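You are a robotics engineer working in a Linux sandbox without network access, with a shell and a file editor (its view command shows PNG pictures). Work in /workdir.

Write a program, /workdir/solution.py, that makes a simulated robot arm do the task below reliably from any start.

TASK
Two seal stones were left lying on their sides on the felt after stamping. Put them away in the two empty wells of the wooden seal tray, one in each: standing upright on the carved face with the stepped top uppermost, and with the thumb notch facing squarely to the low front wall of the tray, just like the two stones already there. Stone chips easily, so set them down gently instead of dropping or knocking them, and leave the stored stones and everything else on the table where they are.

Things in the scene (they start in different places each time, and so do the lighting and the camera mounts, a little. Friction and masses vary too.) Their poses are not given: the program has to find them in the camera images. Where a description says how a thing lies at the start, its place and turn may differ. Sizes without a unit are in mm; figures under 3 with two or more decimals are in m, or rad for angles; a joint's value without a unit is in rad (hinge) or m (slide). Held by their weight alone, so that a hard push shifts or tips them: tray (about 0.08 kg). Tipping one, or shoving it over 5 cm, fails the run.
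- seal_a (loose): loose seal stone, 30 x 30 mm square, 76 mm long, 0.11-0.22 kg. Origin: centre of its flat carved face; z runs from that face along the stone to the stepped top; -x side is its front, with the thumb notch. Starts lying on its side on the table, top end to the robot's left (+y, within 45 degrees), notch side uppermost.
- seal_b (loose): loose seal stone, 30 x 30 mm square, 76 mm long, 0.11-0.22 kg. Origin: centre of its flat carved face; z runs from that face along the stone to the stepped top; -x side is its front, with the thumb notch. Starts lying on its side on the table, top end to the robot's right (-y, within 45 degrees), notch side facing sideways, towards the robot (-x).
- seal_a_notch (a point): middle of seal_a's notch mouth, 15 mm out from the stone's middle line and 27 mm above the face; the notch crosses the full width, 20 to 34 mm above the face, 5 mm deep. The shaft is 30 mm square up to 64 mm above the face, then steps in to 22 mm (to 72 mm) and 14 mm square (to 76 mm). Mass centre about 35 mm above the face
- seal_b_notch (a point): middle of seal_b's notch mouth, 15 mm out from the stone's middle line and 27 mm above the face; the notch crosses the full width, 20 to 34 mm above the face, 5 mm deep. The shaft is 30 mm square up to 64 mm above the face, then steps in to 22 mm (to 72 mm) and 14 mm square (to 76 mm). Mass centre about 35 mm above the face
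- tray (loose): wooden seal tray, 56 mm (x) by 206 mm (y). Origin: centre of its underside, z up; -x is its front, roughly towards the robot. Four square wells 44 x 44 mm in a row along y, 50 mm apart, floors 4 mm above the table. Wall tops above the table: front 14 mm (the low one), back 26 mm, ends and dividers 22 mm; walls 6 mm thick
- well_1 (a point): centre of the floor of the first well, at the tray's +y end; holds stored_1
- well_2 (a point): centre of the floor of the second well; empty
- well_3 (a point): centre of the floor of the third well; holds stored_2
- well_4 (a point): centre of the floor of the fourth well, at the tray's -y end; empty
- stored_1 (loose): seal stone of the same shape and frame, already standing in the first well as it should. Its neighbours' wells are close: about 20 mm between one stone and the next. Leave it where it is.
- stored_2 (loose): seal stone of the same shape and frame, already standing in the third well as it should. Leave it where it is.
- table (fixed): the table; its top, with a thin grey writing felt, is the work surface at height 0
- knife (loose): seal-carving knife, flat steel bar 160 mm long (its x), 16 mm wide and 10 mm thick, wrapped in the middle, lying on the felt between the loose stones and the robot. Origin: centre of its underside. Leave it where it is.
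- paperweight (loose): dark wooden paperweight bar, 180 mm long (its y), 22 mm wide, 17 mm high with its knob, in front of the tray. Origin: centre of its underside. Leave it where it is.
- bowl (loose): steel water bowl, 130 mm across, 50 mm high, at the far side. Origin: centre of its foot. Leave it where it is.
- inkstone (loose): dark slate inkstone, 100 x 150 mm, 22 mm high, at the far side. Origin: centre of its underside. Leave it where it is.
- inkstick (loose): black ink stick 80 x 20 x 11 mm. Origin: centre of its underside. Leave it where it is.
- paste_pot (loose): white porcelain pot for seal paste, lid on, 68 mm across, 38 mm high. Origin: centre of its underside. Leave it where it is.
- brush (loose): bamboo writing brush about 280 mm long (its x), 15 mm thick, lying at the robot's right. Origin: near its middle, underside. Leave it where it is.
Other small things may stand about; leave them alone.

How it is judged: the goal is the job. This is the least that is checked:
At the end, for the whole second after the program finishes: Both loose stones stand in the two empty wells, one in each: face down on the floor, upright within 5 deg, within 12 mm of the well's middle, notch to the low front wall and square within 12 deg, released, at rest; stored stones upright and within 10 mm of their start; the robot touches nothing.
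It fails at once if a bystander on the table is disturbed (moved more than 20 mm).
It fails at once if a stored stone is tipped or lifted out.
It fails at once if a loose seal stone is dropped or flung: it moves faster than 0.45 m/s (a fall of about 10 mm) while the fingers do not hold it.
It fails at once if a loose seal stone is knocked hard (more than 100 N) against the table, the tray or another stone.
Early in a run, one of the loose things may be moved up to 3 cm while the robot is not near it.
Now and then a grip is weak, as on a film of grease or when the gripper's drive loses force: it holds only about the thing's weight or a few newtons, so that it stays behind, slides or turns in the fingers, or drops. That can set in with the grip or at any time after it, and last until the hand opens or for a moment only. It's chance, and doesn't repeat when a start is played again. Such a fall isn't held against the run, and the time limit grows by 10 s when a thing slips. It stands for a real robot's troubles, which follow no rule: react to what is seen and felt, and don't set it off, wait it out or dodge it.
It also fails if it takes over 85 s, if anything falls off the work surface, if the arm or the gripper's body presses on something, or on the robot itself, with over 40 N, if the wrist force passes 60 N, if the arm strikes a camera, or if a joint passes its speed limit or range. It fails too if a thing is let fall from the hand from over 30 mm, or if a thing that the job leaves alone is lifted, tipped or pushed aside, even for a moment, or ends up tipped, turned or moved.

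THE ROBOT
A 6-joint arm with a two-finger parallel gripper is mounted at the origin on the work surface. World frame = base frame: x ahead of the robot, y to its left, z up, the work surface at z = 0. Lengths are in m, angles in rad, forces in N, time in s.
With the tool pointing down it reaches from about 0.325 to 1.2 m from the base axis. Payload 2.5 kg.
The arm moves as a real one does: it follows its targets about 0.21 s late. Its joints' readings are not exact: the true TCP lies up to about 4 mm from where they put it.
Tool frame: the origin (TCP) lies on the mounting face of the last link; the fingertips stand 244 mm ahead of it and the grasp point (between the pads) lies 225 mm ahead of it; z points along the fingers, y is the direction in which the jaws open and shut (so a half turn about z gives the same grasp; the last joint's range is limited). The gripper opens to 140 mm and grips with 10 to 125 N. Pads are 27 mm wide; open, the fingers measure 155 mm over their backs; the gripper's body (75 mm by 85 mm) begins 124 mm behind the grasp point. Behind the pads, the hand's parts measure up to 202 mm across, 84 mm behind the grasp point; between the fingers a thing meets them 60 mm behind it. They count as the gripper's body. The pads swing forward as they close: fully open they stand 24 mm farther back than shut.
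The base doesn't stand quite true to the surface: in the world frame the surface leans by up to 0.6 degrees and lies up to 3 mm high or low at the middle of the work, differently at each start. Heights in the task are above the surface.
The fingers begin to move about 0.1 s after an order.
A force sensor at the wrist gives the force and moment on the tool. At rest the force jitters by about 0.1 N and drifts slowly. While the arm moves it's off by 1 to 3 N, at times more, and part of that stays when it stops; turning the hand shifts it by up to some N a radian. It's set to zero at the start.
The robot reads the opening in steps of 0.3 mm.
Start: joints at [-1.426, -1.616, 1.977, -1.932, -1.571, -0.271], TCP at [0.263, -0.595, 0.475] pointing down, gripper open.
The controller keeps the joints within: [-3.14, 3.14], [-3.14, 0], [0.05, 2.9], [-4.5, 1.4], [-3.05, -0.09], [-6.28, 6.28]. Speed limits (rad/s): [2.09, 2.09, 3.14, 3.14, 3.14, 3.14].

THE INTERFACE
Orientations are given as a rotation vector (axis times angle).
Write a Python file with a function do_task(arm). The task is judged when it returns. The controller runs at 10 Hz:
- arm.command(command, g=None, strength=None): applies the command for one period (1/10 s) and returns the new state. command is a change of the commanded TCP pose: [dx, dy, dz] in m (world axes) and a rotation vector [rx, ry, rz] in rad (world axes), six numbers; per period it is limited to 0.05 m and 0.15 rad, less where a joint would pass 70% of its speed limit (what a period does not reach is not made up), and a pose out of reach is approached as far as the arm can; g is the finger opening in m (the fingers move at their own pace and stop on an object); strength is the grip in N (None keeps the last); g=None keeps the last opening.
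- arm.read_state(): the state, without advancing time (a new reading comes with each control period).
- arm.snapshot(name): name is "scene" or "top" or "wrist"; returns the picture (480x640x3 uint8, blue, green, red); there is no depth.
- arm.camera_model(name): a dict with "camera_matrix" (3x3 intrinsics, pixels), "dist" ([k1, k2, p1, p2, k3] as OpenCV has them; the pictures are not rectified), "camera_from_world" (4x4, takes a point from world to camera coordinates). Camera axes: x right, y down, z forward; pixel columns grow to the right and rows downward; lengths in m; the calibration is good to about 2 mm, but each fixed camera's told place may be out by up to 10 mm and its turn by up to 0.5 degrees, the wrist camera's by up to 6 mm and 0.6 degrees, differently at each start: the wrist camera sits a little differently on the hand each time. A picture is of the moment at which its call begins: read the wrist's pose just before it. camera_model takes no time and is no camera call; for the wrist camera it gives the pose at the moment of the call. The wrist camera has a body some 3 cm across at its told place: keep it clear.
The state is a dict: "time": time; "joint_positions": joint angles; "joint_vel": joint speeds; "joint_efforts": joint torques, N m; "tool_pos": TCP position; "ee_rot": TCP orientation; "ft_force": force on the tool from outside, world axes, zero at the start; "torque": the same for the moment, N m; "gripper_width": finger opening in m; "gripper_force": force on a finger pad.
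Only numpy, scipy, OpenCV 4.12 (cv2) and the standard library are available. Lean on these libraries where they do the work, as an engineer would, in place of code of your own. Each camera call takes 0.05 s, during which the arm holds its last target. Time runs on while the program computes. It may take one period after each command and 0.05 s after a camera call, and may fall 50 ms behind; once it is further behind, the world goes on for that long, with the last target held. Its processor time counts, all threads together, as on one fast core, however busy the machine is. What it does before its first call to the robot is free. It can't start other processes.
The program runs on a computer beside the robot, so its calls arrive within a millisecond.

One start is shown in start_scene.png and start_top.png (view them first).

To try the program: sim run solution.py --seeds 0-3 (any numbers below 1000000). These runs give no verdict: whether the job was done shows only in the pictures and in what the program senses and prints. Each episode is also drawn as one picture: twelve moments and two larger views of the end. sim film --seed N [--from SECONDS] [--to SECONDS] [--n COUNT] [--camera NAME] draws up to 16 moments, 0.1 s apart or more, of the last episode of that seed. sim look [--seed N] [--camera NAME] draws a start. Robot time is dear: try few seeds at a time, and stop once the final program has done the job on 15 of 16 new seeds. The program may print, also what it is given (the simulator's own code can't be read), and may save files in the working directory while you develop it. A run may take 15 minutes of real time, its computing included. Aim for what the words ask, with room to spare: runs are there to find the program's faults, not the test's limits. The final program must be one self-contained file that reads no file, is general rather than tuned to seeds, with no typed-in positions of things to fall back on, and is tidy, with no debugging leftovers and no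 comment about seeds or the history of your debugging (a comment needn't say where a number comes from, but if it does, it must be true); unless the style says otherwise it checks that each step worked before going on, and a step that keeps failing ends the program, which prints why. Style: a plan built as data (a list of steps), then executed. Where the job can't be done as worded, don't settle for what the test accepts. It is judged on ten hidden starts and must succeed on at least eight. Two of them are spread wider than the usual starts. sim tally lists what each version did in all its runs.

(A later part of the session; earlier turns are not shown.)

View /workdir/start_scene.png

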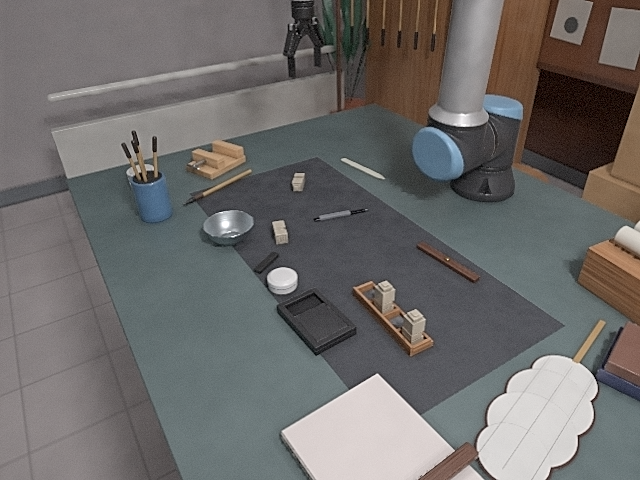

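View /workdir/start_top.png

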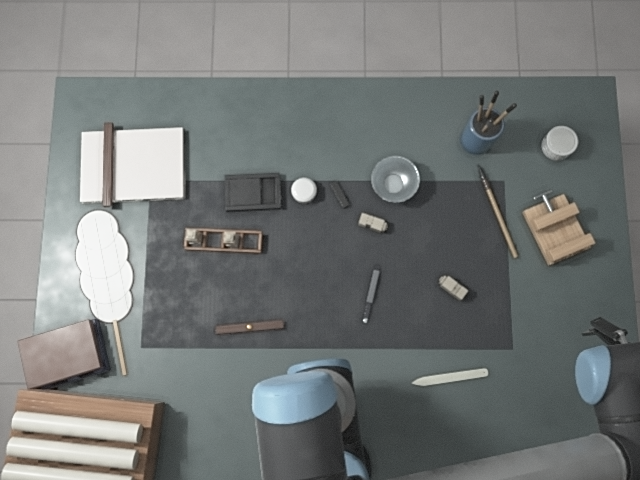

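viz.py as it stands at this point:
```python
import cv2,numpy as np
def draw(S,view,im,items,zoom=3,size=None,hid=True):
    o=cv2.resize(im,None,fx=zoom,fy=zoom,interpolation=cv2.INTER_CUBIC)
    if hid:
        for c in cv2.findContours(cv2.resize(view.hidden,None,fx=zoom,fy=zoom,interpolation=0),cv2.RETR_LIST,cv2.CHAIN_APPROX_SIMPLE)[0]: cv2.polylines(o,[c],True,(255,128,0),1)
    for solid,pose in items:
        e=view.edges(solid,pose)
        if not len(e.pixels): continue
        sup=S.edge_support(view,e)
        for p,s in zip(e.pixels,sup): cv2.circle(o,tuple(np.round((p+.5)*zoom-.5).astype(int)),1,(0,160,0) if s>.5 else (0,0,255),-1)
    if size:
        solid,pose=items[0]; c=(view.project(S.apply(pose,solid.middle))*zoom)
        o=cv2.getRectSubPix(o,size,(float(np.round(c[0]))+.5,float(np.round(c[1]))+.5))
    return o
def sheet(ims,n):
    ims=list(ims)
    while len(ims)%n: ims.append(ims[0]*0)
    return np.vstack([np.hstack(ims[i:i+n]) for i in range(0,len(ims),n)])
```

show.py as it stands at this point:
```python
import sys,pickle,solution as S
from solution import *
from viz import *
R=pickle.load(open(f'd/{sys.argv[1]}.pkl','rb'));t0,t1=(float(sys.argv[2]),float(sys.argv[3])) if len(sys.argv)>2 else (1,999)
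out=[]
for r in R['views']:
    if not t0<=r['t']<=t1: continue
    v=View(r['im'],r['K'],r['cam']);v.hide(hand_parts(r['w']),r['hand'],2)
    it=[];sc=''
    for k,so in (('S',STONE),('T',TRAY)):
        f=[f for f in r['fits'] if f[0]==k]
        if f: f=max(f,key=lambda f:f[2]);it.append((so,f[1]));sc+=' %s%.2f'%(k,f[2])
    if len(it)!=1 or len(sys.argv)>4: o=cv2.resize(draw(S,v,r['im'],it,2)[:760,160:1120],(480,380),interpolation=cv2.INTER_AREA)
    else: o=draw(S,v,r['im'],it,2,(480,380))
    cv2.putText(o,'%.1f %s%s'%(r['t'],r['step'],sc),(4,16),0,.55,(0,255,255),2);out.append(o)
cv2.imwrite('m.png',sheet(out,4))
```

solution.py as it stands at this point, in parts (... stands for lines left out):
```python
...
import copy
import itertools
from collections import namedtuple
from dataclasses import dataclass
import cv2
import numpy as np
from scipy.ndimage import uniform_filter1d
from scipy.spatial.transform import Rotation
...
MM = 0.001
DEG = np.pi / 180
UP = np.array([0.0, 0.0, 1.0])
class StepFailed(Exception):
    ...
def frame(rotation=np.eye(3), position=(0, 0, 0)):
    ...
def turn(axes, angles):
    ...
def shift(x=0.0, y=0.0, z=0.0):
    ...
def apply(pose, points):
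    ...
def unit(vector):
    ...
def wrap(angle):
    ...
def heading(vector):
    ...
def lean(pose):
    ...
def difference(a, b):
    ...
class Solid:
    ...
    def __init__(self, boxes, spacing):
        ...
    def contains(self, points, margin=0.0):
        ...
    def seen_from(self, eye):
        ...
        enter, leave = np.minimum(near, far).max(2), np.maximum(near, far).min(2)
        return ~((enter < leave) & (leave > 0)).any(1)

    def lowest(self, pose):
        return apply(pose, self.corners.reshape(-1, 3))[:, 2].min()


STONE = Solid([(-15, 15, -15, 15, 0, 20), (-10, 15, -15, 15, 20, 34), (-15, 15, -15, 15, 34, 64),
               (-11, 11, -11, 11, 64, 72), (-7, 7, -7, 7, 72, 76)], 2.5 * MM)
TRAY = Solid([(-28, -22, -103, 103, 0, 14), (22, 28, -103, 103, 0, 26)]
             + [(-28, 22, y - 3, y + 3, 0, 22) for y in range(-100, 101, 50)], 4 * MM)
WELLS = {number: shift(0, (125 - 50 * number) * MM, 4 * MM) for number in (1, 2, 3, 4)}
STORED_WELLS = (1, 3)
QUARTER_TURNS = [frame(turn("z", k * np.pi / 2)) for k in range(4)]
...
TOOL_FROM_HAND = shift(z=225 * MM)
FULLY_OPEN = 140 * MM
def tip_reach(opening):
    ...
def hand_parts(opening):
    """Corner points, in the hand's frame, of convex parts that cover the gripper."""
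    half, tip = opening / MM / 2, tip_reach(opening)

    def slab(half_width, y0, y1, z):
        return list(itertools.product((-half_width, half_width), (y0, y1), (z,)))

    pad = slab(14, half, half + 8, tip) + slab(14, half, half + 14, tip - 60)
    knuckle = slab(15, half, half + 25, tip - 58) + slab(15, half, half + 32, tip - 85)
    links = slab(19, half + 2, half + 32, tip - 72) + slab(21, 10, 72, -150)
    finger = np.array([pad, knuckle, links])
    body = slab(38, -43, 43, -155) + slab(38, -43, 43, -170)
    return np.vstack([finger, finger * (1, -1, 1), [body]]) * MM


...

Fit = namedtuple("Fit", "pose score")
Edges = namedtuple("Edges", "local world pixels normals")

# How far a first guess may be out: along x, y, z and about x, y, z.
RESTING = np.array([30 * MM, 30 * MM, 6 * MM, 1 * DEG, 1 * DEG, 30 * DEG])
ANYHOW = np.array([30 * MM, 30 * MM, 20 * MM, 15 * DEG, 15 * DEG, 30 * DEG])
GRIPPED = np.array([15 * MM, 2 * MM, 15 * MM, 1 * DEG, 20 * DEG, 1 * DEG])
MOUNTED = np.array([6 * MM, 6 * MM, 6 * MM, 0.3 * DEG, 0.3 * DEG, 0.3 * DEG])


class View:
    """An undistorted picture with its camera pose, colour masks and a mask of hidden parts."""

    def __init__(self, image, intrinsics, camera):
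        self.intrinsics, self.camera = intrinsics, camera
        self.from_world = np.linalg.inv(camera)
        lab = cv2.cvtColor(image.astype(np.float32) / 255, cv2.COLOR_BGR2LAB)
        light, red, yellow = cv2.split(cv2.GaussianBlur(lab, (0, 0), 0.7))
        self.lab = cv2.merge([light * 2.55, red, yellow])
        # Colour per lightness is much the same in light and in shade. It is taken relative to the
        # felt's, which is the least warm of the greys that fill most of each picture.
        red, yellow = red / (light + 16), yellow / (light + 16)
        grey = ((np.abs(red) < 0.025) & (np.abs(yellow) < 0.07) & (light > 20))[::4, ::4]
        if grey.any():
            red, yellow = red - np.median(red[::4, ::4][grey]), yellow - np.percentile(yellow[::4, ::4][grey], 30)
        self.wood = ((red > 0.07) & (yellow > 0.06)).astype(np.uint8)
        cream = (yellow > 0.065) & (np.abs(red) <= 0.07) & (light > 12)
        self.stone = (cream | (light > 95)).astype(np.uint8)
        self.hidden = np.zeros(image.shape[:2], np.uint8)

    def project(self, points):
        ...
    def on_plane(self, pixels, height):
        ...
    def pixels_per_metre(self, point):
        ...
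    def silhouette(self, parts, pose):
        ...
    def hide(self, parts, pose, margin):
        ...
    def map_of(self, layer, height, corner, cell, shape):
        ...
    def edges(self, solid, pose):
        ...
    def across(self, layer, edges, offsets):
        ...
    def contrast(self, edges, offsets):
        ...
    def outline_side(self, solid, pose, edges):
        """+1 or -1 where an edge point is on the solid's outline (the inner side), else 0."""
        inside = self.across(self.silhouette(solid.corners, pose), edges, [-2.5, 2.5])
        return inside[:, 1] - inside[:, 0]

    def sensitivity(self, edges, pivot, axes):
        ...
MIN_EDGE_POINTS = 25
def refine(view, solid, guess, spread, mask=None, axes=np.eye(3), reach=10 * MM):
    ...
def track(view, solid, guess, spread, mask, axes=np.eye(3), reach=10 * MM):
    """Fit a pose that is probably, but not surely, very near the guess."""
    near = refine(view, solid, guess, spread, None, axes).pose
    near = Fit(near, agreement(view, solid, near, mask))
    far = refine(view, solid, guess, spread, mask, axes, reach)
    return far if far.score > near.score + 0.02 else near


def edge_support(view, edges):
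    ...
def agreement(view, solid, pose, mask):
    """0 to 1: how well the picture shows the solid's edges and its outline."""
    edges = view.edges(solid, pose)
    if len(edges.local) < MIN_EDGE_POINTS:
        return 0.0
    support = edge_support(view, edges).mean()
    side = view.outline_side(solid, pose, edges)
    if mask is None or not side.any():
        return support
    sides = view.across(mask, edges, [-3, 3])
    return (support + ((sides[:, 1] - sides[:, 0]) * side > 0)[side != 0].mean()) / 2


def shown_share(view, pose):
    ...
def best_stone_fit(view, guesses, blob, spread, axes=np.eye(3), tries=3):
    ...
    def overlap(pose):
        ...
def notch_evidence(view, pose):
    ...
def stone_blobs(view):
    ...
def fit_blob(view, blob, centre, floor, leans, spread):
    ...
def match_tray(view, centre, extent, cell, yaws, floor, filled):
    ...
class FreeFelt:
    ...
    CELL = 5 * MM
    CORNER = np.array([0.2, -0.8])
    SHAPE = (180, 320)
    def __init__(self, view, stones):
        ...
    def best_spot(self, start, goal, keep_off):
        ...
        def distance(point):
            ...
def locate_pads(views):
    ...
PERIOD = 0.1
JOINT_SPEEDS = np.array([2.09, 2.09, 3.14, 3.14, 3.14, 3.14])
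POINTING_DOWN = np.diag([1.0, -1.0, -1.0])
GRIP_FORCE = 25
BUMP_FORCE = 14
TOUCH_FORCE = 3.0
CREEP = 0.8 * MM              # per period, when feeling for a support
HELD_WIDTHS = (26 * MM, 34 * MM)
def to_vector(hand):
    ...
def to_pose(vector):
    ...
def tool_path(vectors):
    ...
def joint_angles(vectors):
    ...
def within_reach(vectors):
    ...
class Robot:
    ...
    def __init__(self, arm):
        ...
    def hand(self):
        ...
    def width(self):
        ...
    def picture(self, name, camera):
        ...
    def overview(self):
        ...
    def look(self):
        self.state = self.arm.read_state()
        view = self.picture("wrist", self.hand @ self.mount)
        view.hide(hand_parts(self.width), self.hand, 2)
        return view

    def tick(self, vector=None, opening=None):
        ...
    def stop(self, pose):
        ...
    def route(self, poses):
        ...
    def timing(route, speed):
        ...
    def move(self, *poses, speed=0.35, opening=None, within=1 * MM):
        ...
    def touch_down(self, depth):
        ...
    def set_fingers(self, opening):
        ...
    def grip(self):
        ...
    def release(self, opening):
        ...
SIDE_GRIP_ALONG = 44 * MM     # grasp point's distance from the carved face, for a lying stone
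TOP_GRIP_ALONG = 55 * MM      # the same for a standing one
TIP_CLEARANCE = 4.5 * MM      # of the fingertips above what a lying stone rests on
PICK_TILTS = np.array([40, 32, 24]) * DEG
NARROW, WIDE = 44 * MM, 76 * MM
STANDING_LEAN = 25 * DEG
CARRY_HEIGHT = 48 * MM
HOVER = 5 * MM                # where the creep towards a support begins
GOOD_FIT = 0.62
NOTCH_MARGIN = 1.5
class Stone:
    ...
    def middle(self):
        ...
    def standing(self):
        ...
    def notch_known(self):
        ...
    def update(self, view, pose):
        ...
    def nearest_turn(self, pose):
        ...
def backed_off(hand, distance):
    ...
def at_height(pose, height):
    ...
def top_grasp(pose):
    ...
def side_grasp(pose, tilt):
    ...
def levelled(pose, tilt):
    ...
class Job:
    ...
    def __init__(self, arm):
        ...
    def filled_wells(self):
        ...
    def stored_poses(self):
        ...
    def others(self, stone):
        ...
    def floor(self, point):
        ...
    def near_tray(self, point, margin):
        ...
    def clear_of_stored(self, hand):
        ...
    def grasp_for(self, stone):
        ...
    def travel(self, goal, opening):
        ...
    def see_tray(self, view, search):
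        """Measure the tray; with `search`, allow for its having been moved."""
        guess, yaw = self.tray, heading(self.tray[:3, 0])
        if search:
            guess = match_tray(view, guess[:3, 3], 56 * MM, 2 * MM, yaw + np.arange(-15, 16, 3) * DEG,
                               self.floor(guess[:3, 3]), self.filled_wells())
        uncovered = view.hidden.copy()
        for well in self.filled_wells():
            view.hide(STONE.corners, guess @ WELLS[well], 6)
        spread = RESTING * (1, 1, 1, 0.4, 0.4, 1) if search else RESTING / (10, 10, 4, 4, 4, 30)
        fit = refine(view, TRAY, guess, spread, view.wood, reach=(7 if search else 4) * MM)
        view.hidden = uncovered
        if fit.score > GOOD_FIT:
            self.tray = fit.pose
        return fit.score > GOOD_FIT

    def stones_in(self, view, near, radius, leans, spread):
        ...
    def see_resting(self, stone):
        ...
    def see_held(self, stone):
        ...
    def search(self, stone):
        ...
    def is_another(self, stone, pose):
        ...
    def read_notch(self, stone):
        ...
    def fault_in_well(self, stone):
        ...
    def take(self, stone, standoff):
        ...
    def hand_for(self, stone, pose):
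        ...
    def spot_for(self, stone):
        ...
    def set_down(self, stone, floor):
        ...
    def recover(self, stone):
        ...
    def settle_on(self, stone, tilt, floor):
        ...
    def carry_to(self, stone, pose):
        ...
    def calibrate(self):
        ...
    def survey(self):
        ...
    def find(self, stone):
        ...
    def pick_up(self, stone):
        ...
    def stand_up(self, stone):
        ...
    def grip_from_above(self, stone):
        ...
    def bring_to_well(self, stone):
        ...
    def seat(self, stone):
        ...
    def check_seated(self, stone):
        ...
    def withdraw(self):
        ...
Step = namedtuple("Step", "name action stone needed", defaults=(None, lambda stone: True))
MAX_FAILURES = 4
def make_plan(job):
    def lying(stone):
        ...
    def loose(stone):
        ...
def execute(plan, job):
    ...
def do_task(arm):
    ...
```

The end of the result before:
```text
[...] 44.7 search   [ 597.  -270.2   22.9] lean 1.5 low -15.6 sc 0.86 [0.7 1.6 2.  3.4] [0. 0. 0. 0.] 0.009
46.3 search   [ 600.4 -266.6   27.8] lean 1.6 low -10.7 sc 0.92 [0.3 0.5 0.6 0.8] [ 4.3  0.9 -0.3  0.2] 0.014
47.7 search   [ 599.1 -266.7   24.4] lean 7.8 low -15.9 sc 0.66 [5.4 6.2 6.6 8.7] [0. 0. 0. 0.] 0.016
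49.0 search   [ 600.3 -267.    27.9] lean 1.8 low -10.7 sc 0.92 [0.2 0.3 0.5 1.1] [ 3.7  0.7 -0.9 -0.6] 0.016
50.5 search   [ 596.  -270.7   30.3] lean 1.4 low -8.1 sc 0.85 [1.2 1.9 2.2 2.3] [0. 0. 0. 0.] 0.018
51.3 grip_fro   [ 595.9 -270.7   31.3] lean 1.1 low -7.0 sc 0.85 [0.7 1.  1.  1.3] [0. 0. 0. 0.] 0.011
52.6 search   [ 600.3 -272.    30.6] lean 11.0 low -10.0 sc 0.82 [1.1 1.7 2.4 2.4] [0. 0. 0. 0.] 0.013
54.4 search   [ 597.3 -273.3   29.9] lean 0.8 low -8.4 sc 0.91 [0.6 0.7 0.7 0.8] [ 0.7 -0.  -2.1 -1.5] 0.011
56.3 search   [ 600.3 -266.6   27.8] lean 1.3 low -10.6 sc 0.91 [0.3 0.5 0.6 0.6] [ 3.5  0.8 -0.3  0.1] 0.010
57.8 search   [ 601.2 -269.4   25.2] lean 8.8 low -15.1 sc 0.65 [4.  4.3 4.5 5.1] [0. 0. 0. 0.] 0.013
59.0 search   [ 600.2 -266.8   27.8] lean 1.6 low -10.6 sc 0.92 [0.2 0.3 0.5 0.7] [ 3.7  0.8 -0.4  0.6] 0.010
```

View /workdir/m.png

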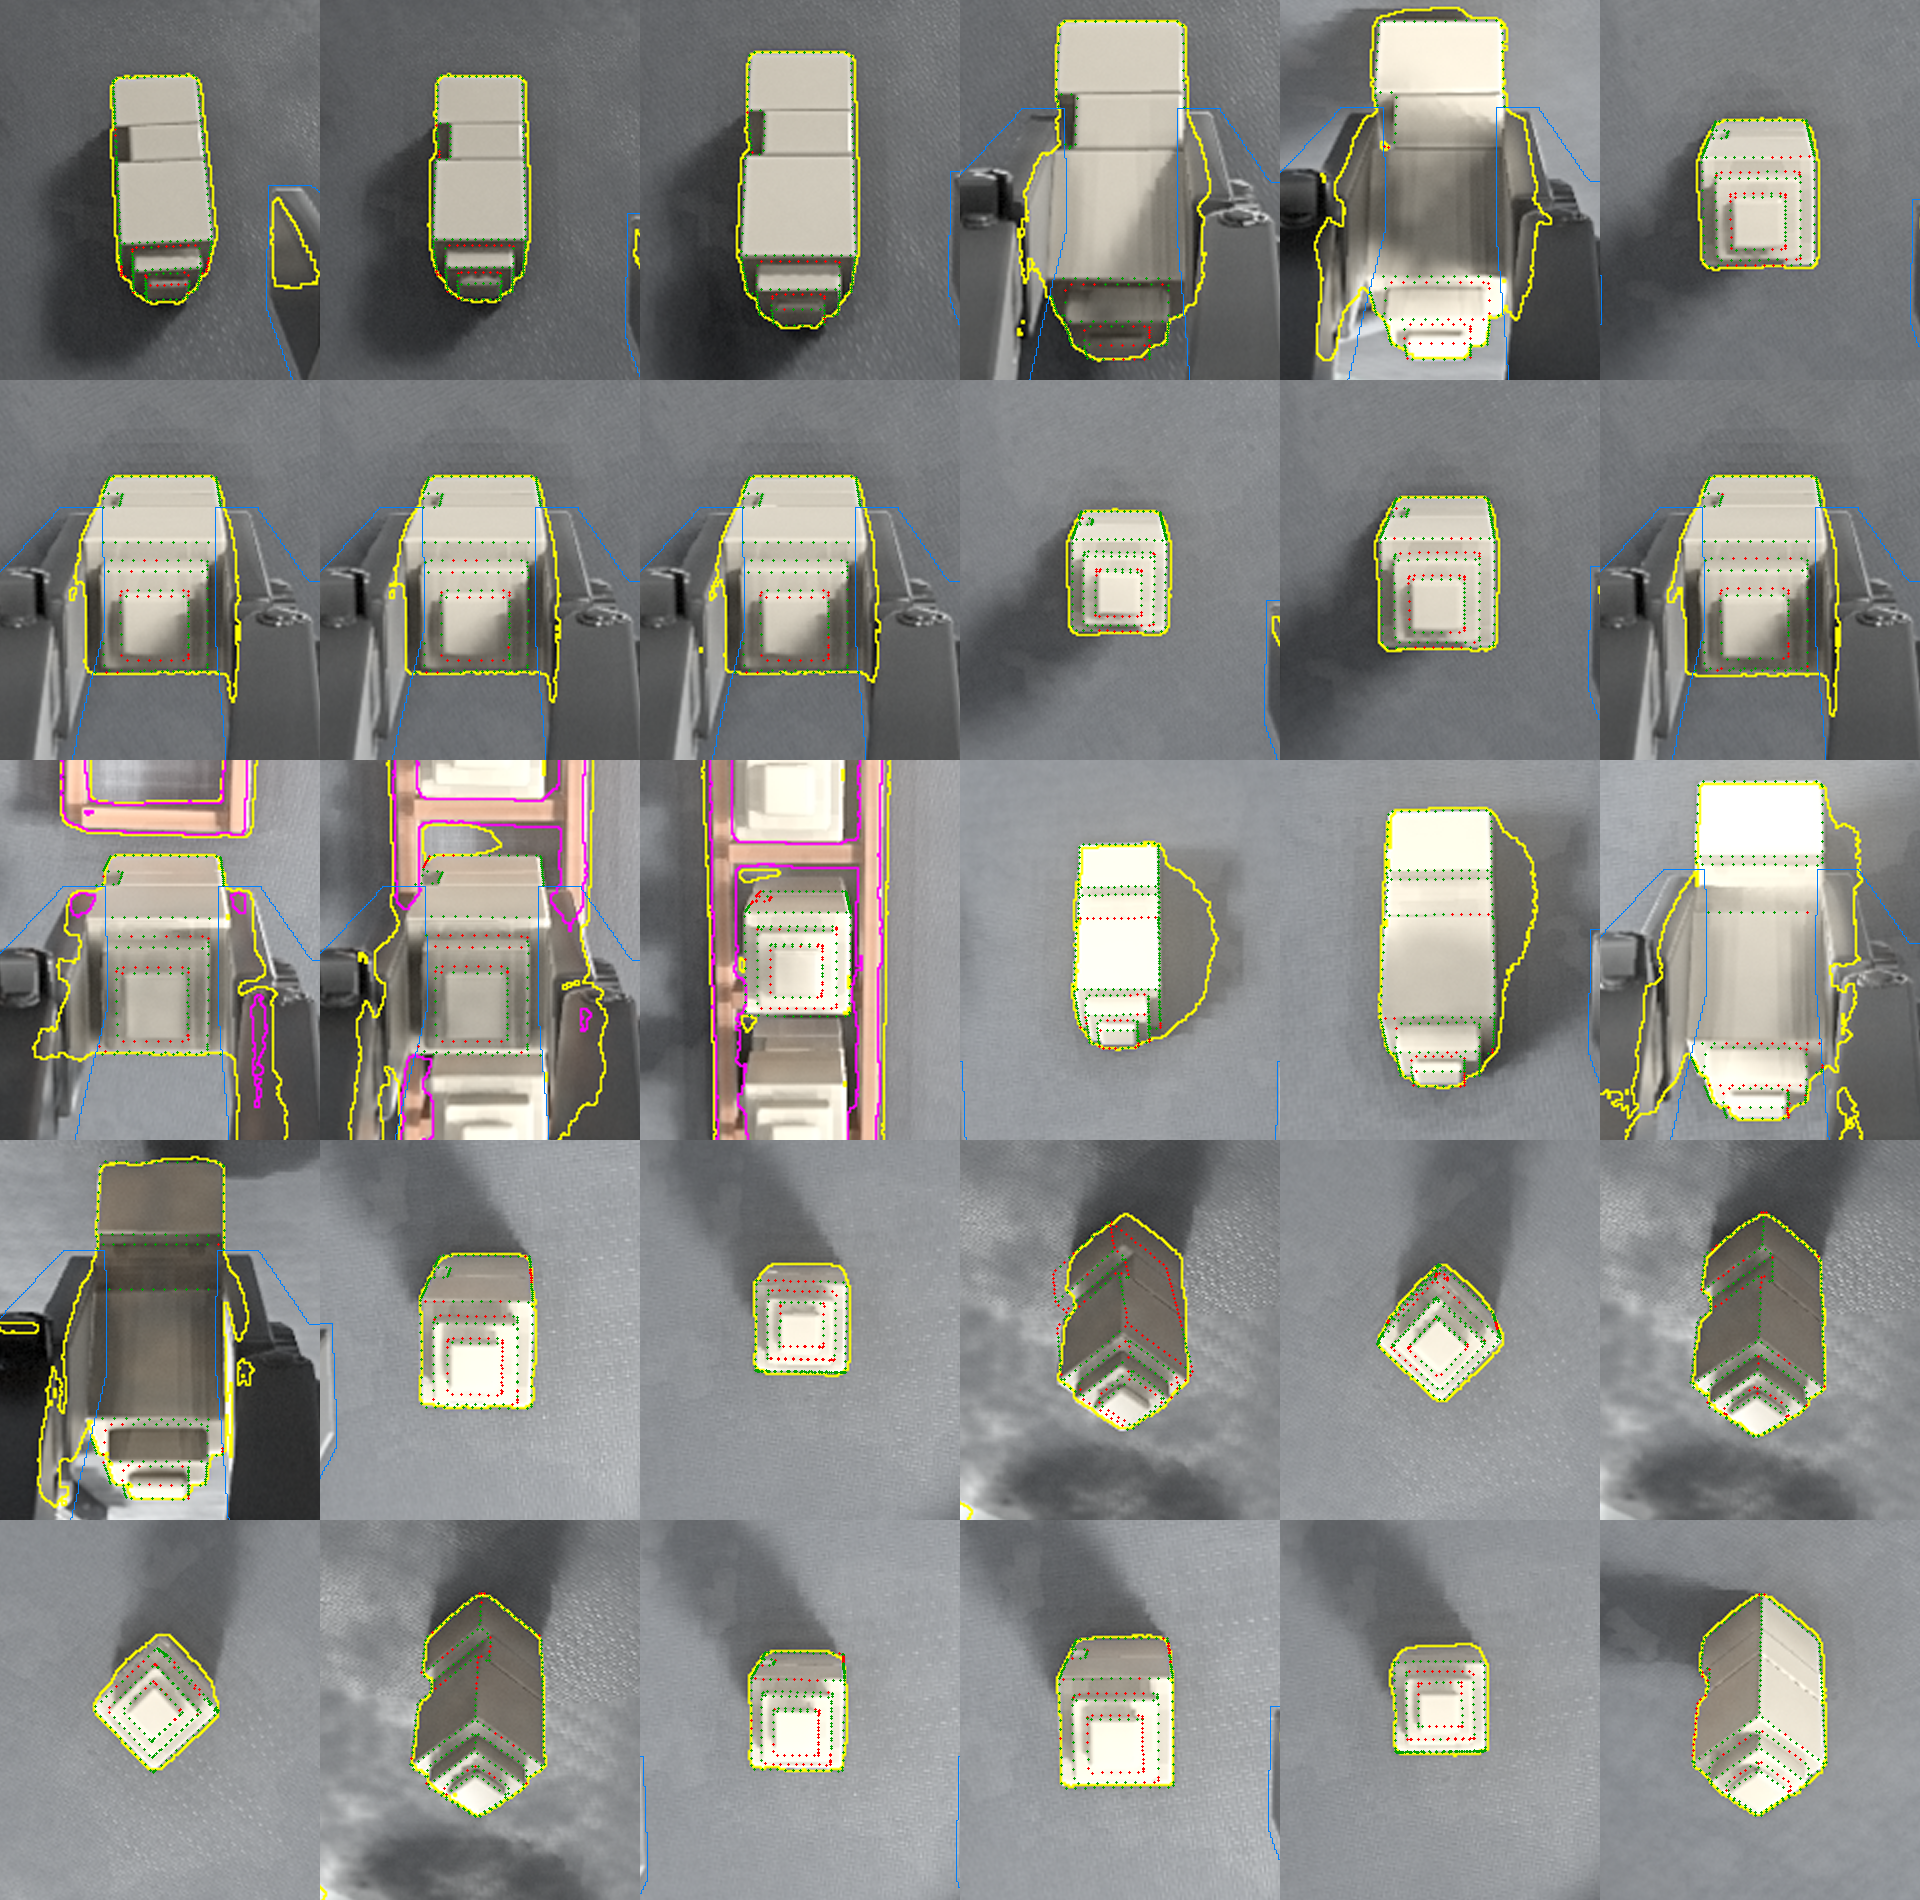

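```bash
cd /workdir; cat > t5.py <<'E'
import sys,pickle,time,solution as S
from solution import *
from viz import *
R=pickle.load(open(f'd/20021_22141.pkl','rb'));out=[]
for r in R['views']:
    if min(abs(r['t']-t) for t in (21.1,22.5,40.2))>.06: continue
    v=View(r['im'],r['K'],r['cam'])
    P=r['hand']@np.linalg.inv(top_grasp(np.eye(4)))@shift(0,.0009,.0035) if r['w']<.035 else max(r['fits'],key=lambda f:f[2])[1]
    out.append(draw(S,v,r['im'],[(STONE,P)],6,(600,800)))
cv2.imwrite('m.png',sheet(out,3))
E
python3 t5.py
```

View /workdir/m.png

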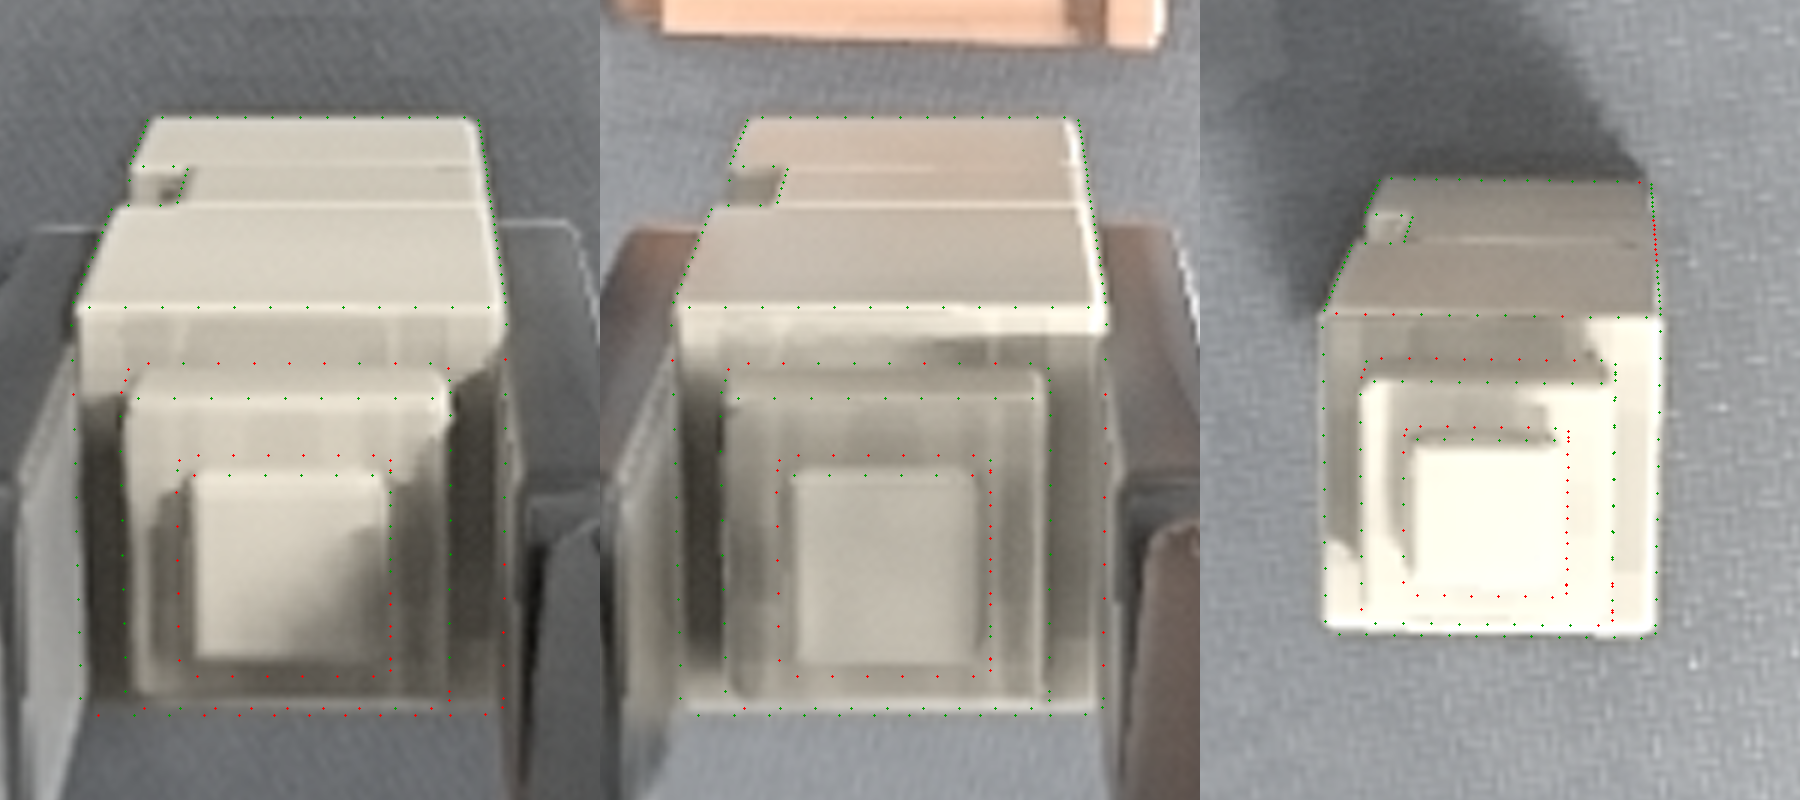

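```bash
cd /workdir; cat > ed.py <<'E'
class Ed:
    def __enter__(s): s.s=open('/workdir/solution.py').read(); return s
    def __call__(s,a,b):
        assert s.s.count(a)==1,(s.s.count(a),a); s.s=s.s.replace(a,b)
    def between(s,a,b,new):
        i=s.s.index(a); j=s.s.index(b,i); s.s=s.s[:i]+new+s.s[j:]
    def __exit__(s,t,*a):
        if t is None: open('/workdir/solution.py','w').write(s.s)
E
python3 - <<'E'
from ed import Ed
with Ed() as rep:
    rep.between('STONE = Solid(','TRAY = ','''# The stone as it appears: its rounded edges make it look a little slimmer than it is.
STONE = Solid([(-14.8, 14.8, -14.8, 14.8, 0, 20), (-10, 14.8, -14.8, 14.8, 20, 34),
               (-14.8, 14.8, -14.8, 14.8, 34, 63.8), (-10.6, 10.6, -10.6, 10.6, 63.8, 71.8),
               (-6.2, 6.2, -6.2, 6.2, 71.8, 75.8)], 2.5 * MM)
''')
    rep.between("        self.wood = ","        self.stone =",'''        self.wood = ((red > 0.08) & (red > 0.45 * yellow)).astype(np.uint8)
        cream = (yellow > 0.082) & (np.abs(red) < 0.45 * yellow) & (light > 12)
''')
    rep('''        self.hidden = np.zeros(image.shape[:2], np.uint8)
''','''        self.hidden = np.zeros(image.shape[:2], np.uint8)
        self.tinted = np.zeros_like(self.hidden)  # where edges can be seen but colours mislead
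''')
    rep('''        return inside[:, 1] - inside[:, 0]''','''        return (inside[:, 1] - inside[:, 0]) * ~self.across(self.tinted, edges, [-3, 3]).any(1)''')
    rep('''        view.hide(hand_parts(self.width), self.hand, 2)
''','''        parts = hand_parts(self.width)
        view.tinted = view.silhouette(parts, self.hand)
        # The pads hide nothing of a stone between them.
        view.hide(parts[2:] if self.holding else parts, self.hand, 2)
''')
    rep('''    finger = np.array([pad, knuckle, links])
''','''    mirrored = [np.multiply(part, (1, side, 1)) for part in (pad, knuckle, links) for side in (1, -1)]
''')
    rep("return np.vstack([finger, finger * (1, -1, 1), [body]]) * MM","return np.array([*mirrored, body]) * MM")
    rep('convex parts that cover the gripper."""','convex parts that cover the gripper, pads first."""')
    rep("slab(15, half, half + 25, tip - 58) + slab(15, half, half + 32, tip - 85)","slab(15, half + 4, half + 25, tip - 58) + slab(15, half + 3, half + 32, tip - 85)")
    rep("slab(21, 10, 72, -150)","slab(21, 11.5, 72, -150)")
    rep('''    near = refine(view, solid, guess, spread, None, axes).pose''','''    near = refine(view, solid, guess, np.minimum(spread, CLOSE), None, axes).pose''')
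    rep("far.score > near.score + 0.02","far.score > near.score + 0.04")
    rep("MOUNTED = ","CLOSE = np.array([1 * MM, 1 * MM, 1 * MM, 1 * DEG, 1 * DEG, 2 * DEG])\nMOUNTED = ")
    rep("GRIPPED = np.array([15 * MM, 2 * MM, 15 * MM,","GRIPPED = np.array([6 * MM, 2 * MM, 10 * MM,")
    rep('''    sides = view.across(mask, edges, [-3, 3])
    return (support + ((sides[:, 1] - sides[:, 0]) * side > 0)[side != 0].mean()) / 2''','''    sides = view.across(mask, edges, [-3, 3])[side != 0]
    inner, outer = np.where(side[side != 0, None] > 0, sides[:, ::-1], sides).T
    return (support + (inner * (1 - 0.6 * outer)).mean()) / 2''')
    rep('''        uncovered = view.hidden.copy()
''','''        uncovered = view.hidden.copy()
        view.hidden |= view.tinted
''')
E
sed -i "s/v.hide(hand_parts(r\['w'\]),r\['hand'\],2)/hp=hand_parts(r['w']);v.tinted=v.silhouette(hp,r['hand']);v.hide(hp[2:] if r['w']<.035 else hp,r['hand'],2)/" t4.py show.py
sed -i "s/    ax=r/    if not held and lean(g)<.5: g=levelled(g,0)\n    if held and 14<r['t']+.1<25: g=r['hand']@np.linalg.inv(top_grasp(np.eye(4)))@shift(0,.0009,.0035)\n    ax=r/" t4.py; python3 t4.py 20021_22141
```

View /workdir/m.png

```text
3.0 find   [545.   55.9   8.6] lean 89.8 low -6.4 sc 0.90 [2.1 2.2 2.3 4.6] [ 0.  -0.4  0.1  2. ] 0.108
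3.7 find   [544.5  55.6   9.4] lean 89.8 low -5.7 sc 0.92 [2.2 2.7 2.9 3. ] [ 2.   0.  -0.8 -0.4] 0.019
4.5 pick_up   [544.7  55.7   9.4] lean 89.8 low -5.8 sc 0.90 [2.  2.1 2.2 2.3] [ 2.   0.  -1.1 -0.7] 0.014
6.8 pick_up H [-3.4 -0.1 13.5] lean 89.9 low 14.7 sc 0.87 [0.9 1.  1.4 1.4] [ 2.   0.  -2.  -1.8] 0.017
9.0 stand_up H [-3.7  0.1 13.5] lean 0.1 low 4.6 sc 0.84 [3.1 3.2 3.2 3.4] [ 2.   0.  -1.9 -3.9] 0.015
11.7 grip_fro   [572.1  88.3  30.2] lean 0.7 low -8.0 sc 0.93 [3.  3.4 3.5 3.5] [0. 0. 0. 0.] 0.017
14.0 grip_fro H [ 0.9  0.1 13.8] lean 0.9 low 15.9 sc 0.92 [1.7 3.  3.  3.6] [0. 0. 0. 0.] 0.015
14.0 recover H [ 1.   0.1 13.8] lean 0.9 low 16.3 sc 0.92 [1.6 1.8 2.5 3.7] [0. 0. 0. 0.] 0.014
14.7 recover H [ 0.9  0.1 13.8] lean 2.4 low 14.6 sc 0.93 [1.2 1.3 1.4 1.5] [0. 0. 0. 0.] 0.016
18.0 find   [571.8  87.8  27.5] lean 0.6 low -10.6 sc 0.92 [5.1 5.8 6.2 6.9] [0. 0. 0. 0.] 0.015
18.9 grip_fro   [572.1  88.1  29.1] lean 0.7 low -9.0 sc 0.93 [3.6 3.9 4.  4.4] [0. 0. 0. 0.] 0.016
21.1 grip_fro H [ 1.1  0.1 13.8] lean 1.1 low 14.8 sc 0.90 [0.9 1.2 1.3 2.3] [0. 0. 0. 0.] 0.017
22.5 bring_to H [ 1.2 -0.  13.2] lean 2.5 low 45.9 sc 0.94 [1.7 1.8 1.9 2. ] [0. 0. 0. 0.] 0.012
24.7 seat H [ 1.1  0.  13.3] lean 0.7 low 37.3 sc 0.78 [1.5 3.1 4.4 5.2] [0. 0. 0. 0.] 0.017
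27.9 check_se   [451.8 231.9  38.3] lean 1.2 low 0.0 sc 0.57 [6.4 8.8 8.9 9.8] [0. 0. 0. 0.] 0.014
30.8 find   [ 610.6 -165.4    8.3] lean 90.7 low -7.0 sc 0.82 [4.1 4.5 4.8 5.5] [8. 2. 0. 2.] 0.013
31.9 pick_up   [ 610.5 -164.6    9.3] lean 90.6 low -5.9 sc 0.87 [2.4 2.6 2.6 2.7] [8. 2. 0. 2.] 0.017
34.1 pick_up H [-3.4 -0.2 13.5] lean 90.9 low 14.3 sc 0.87 [0.4 1.3 1.4 1.9] [ 0.2  0.3  0.  -1.1] 0.016
36.3 stand_up H [-3.4 -0.2 15.2] lean 0.7 low 3.4 sc 0.92 [2.1 2.2 2.2 3.6] [5.4 0.5 0.  0.8] 0.017
40.2 grip_fro   [ 595.7 -270.7   31. ] lean 0.8 low -7.1 sc 0.86 [2.2 2.5 2.6 4.2] [0. 0. 0. 0.] 0.015
41.5 search   [ 595.3 -270.5   34.5] lean 0.5 low -3.6 sc 0.89 [1.  2.  2.  5.4] [0. 0. 0. 0.] 0.017
43.3 search   [ 597.6 -268.7   31.3] lean 0.6 low -6.7 sc 0.88 [0.6 1.6 1.9 5.6] [ 3.4  0.7 -0.3 -0.2] 0.015
44.7 search   [ 596.9 -270.4   23.3] lean 0.8 low -14.9 sc 0.90 [4.1 4.9 5.  6.2] [0. 0. 0. 0.] 0.017
46.3 search   [ 600.4 -266.6   27.9] lean 1.0 low -10.3 sc 0.89 [4.3 4.5 4.5 4.6] [ 4.1  0.9 -0.3  0.2] 0.016
47.7 search   [ 596.2 -270.5   29.5] lean 0.7 low -8.7 sc 0.91 [1.2 1.8 2.4 5.9] [0. 0. 0. 0.] 0.021
49.0 search   [ 600.  -267.2   28.4] lean 0.9 low -9.7 sc 0.89 [4.  4.3 4.3 4.6] [ 3.6  0.6 -0.7 -0.3] 0.008
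50.5 search   [ 595.8 -270.7   29.6] lean 0.9 low -8.5 sc 0.85 [3.3 4.4 4.6 4.7] [0. 0. 0. 0.] 0.011
51.3 grip_fro   [ 595.6 -270.7   31.2] lean 0.7 low -6.9 sc 0.86 [2.7 3.2 3.4 3.6] [0. 0. 0. 0.] 0.013
52.6 search   [ 595.4 -270.5   33.9] lean 0.7 low -4.2 sc 0.90 [1.4 1.7 2.3 2.3] [0. 0. 0. 0.] 0.016
54.4 search   [ 597.2 -273.2   30.1] lean 0.6 low -8.0 sc 0.90 [2.7 3.2 3.3 3.6] [ 0.7  0.1 -1.9 -1.4] 0.016
56.3 search   [ 599.8 -267.    28.5] lean 0.9 low -9.7 sc 0.88 [2.9 3.1 3.4 4.3] [ 3.5  0.8 -0.3  0.2] 0.021
57.8 search   [ 596.3 -270.5   29.9] lean 0.6 low -8.2 sc 0.91 [0.4 1.7 2.  2.7] [0. 0. 0. 0.] 0.018
59.0 search   [ 600.  -267.    28.2] lean 0.9 low -10.0 sc 0.86 [1.6 3.7 4.  4.1] [ 3.6  0.8 -0.3  0.8] 0.015
```

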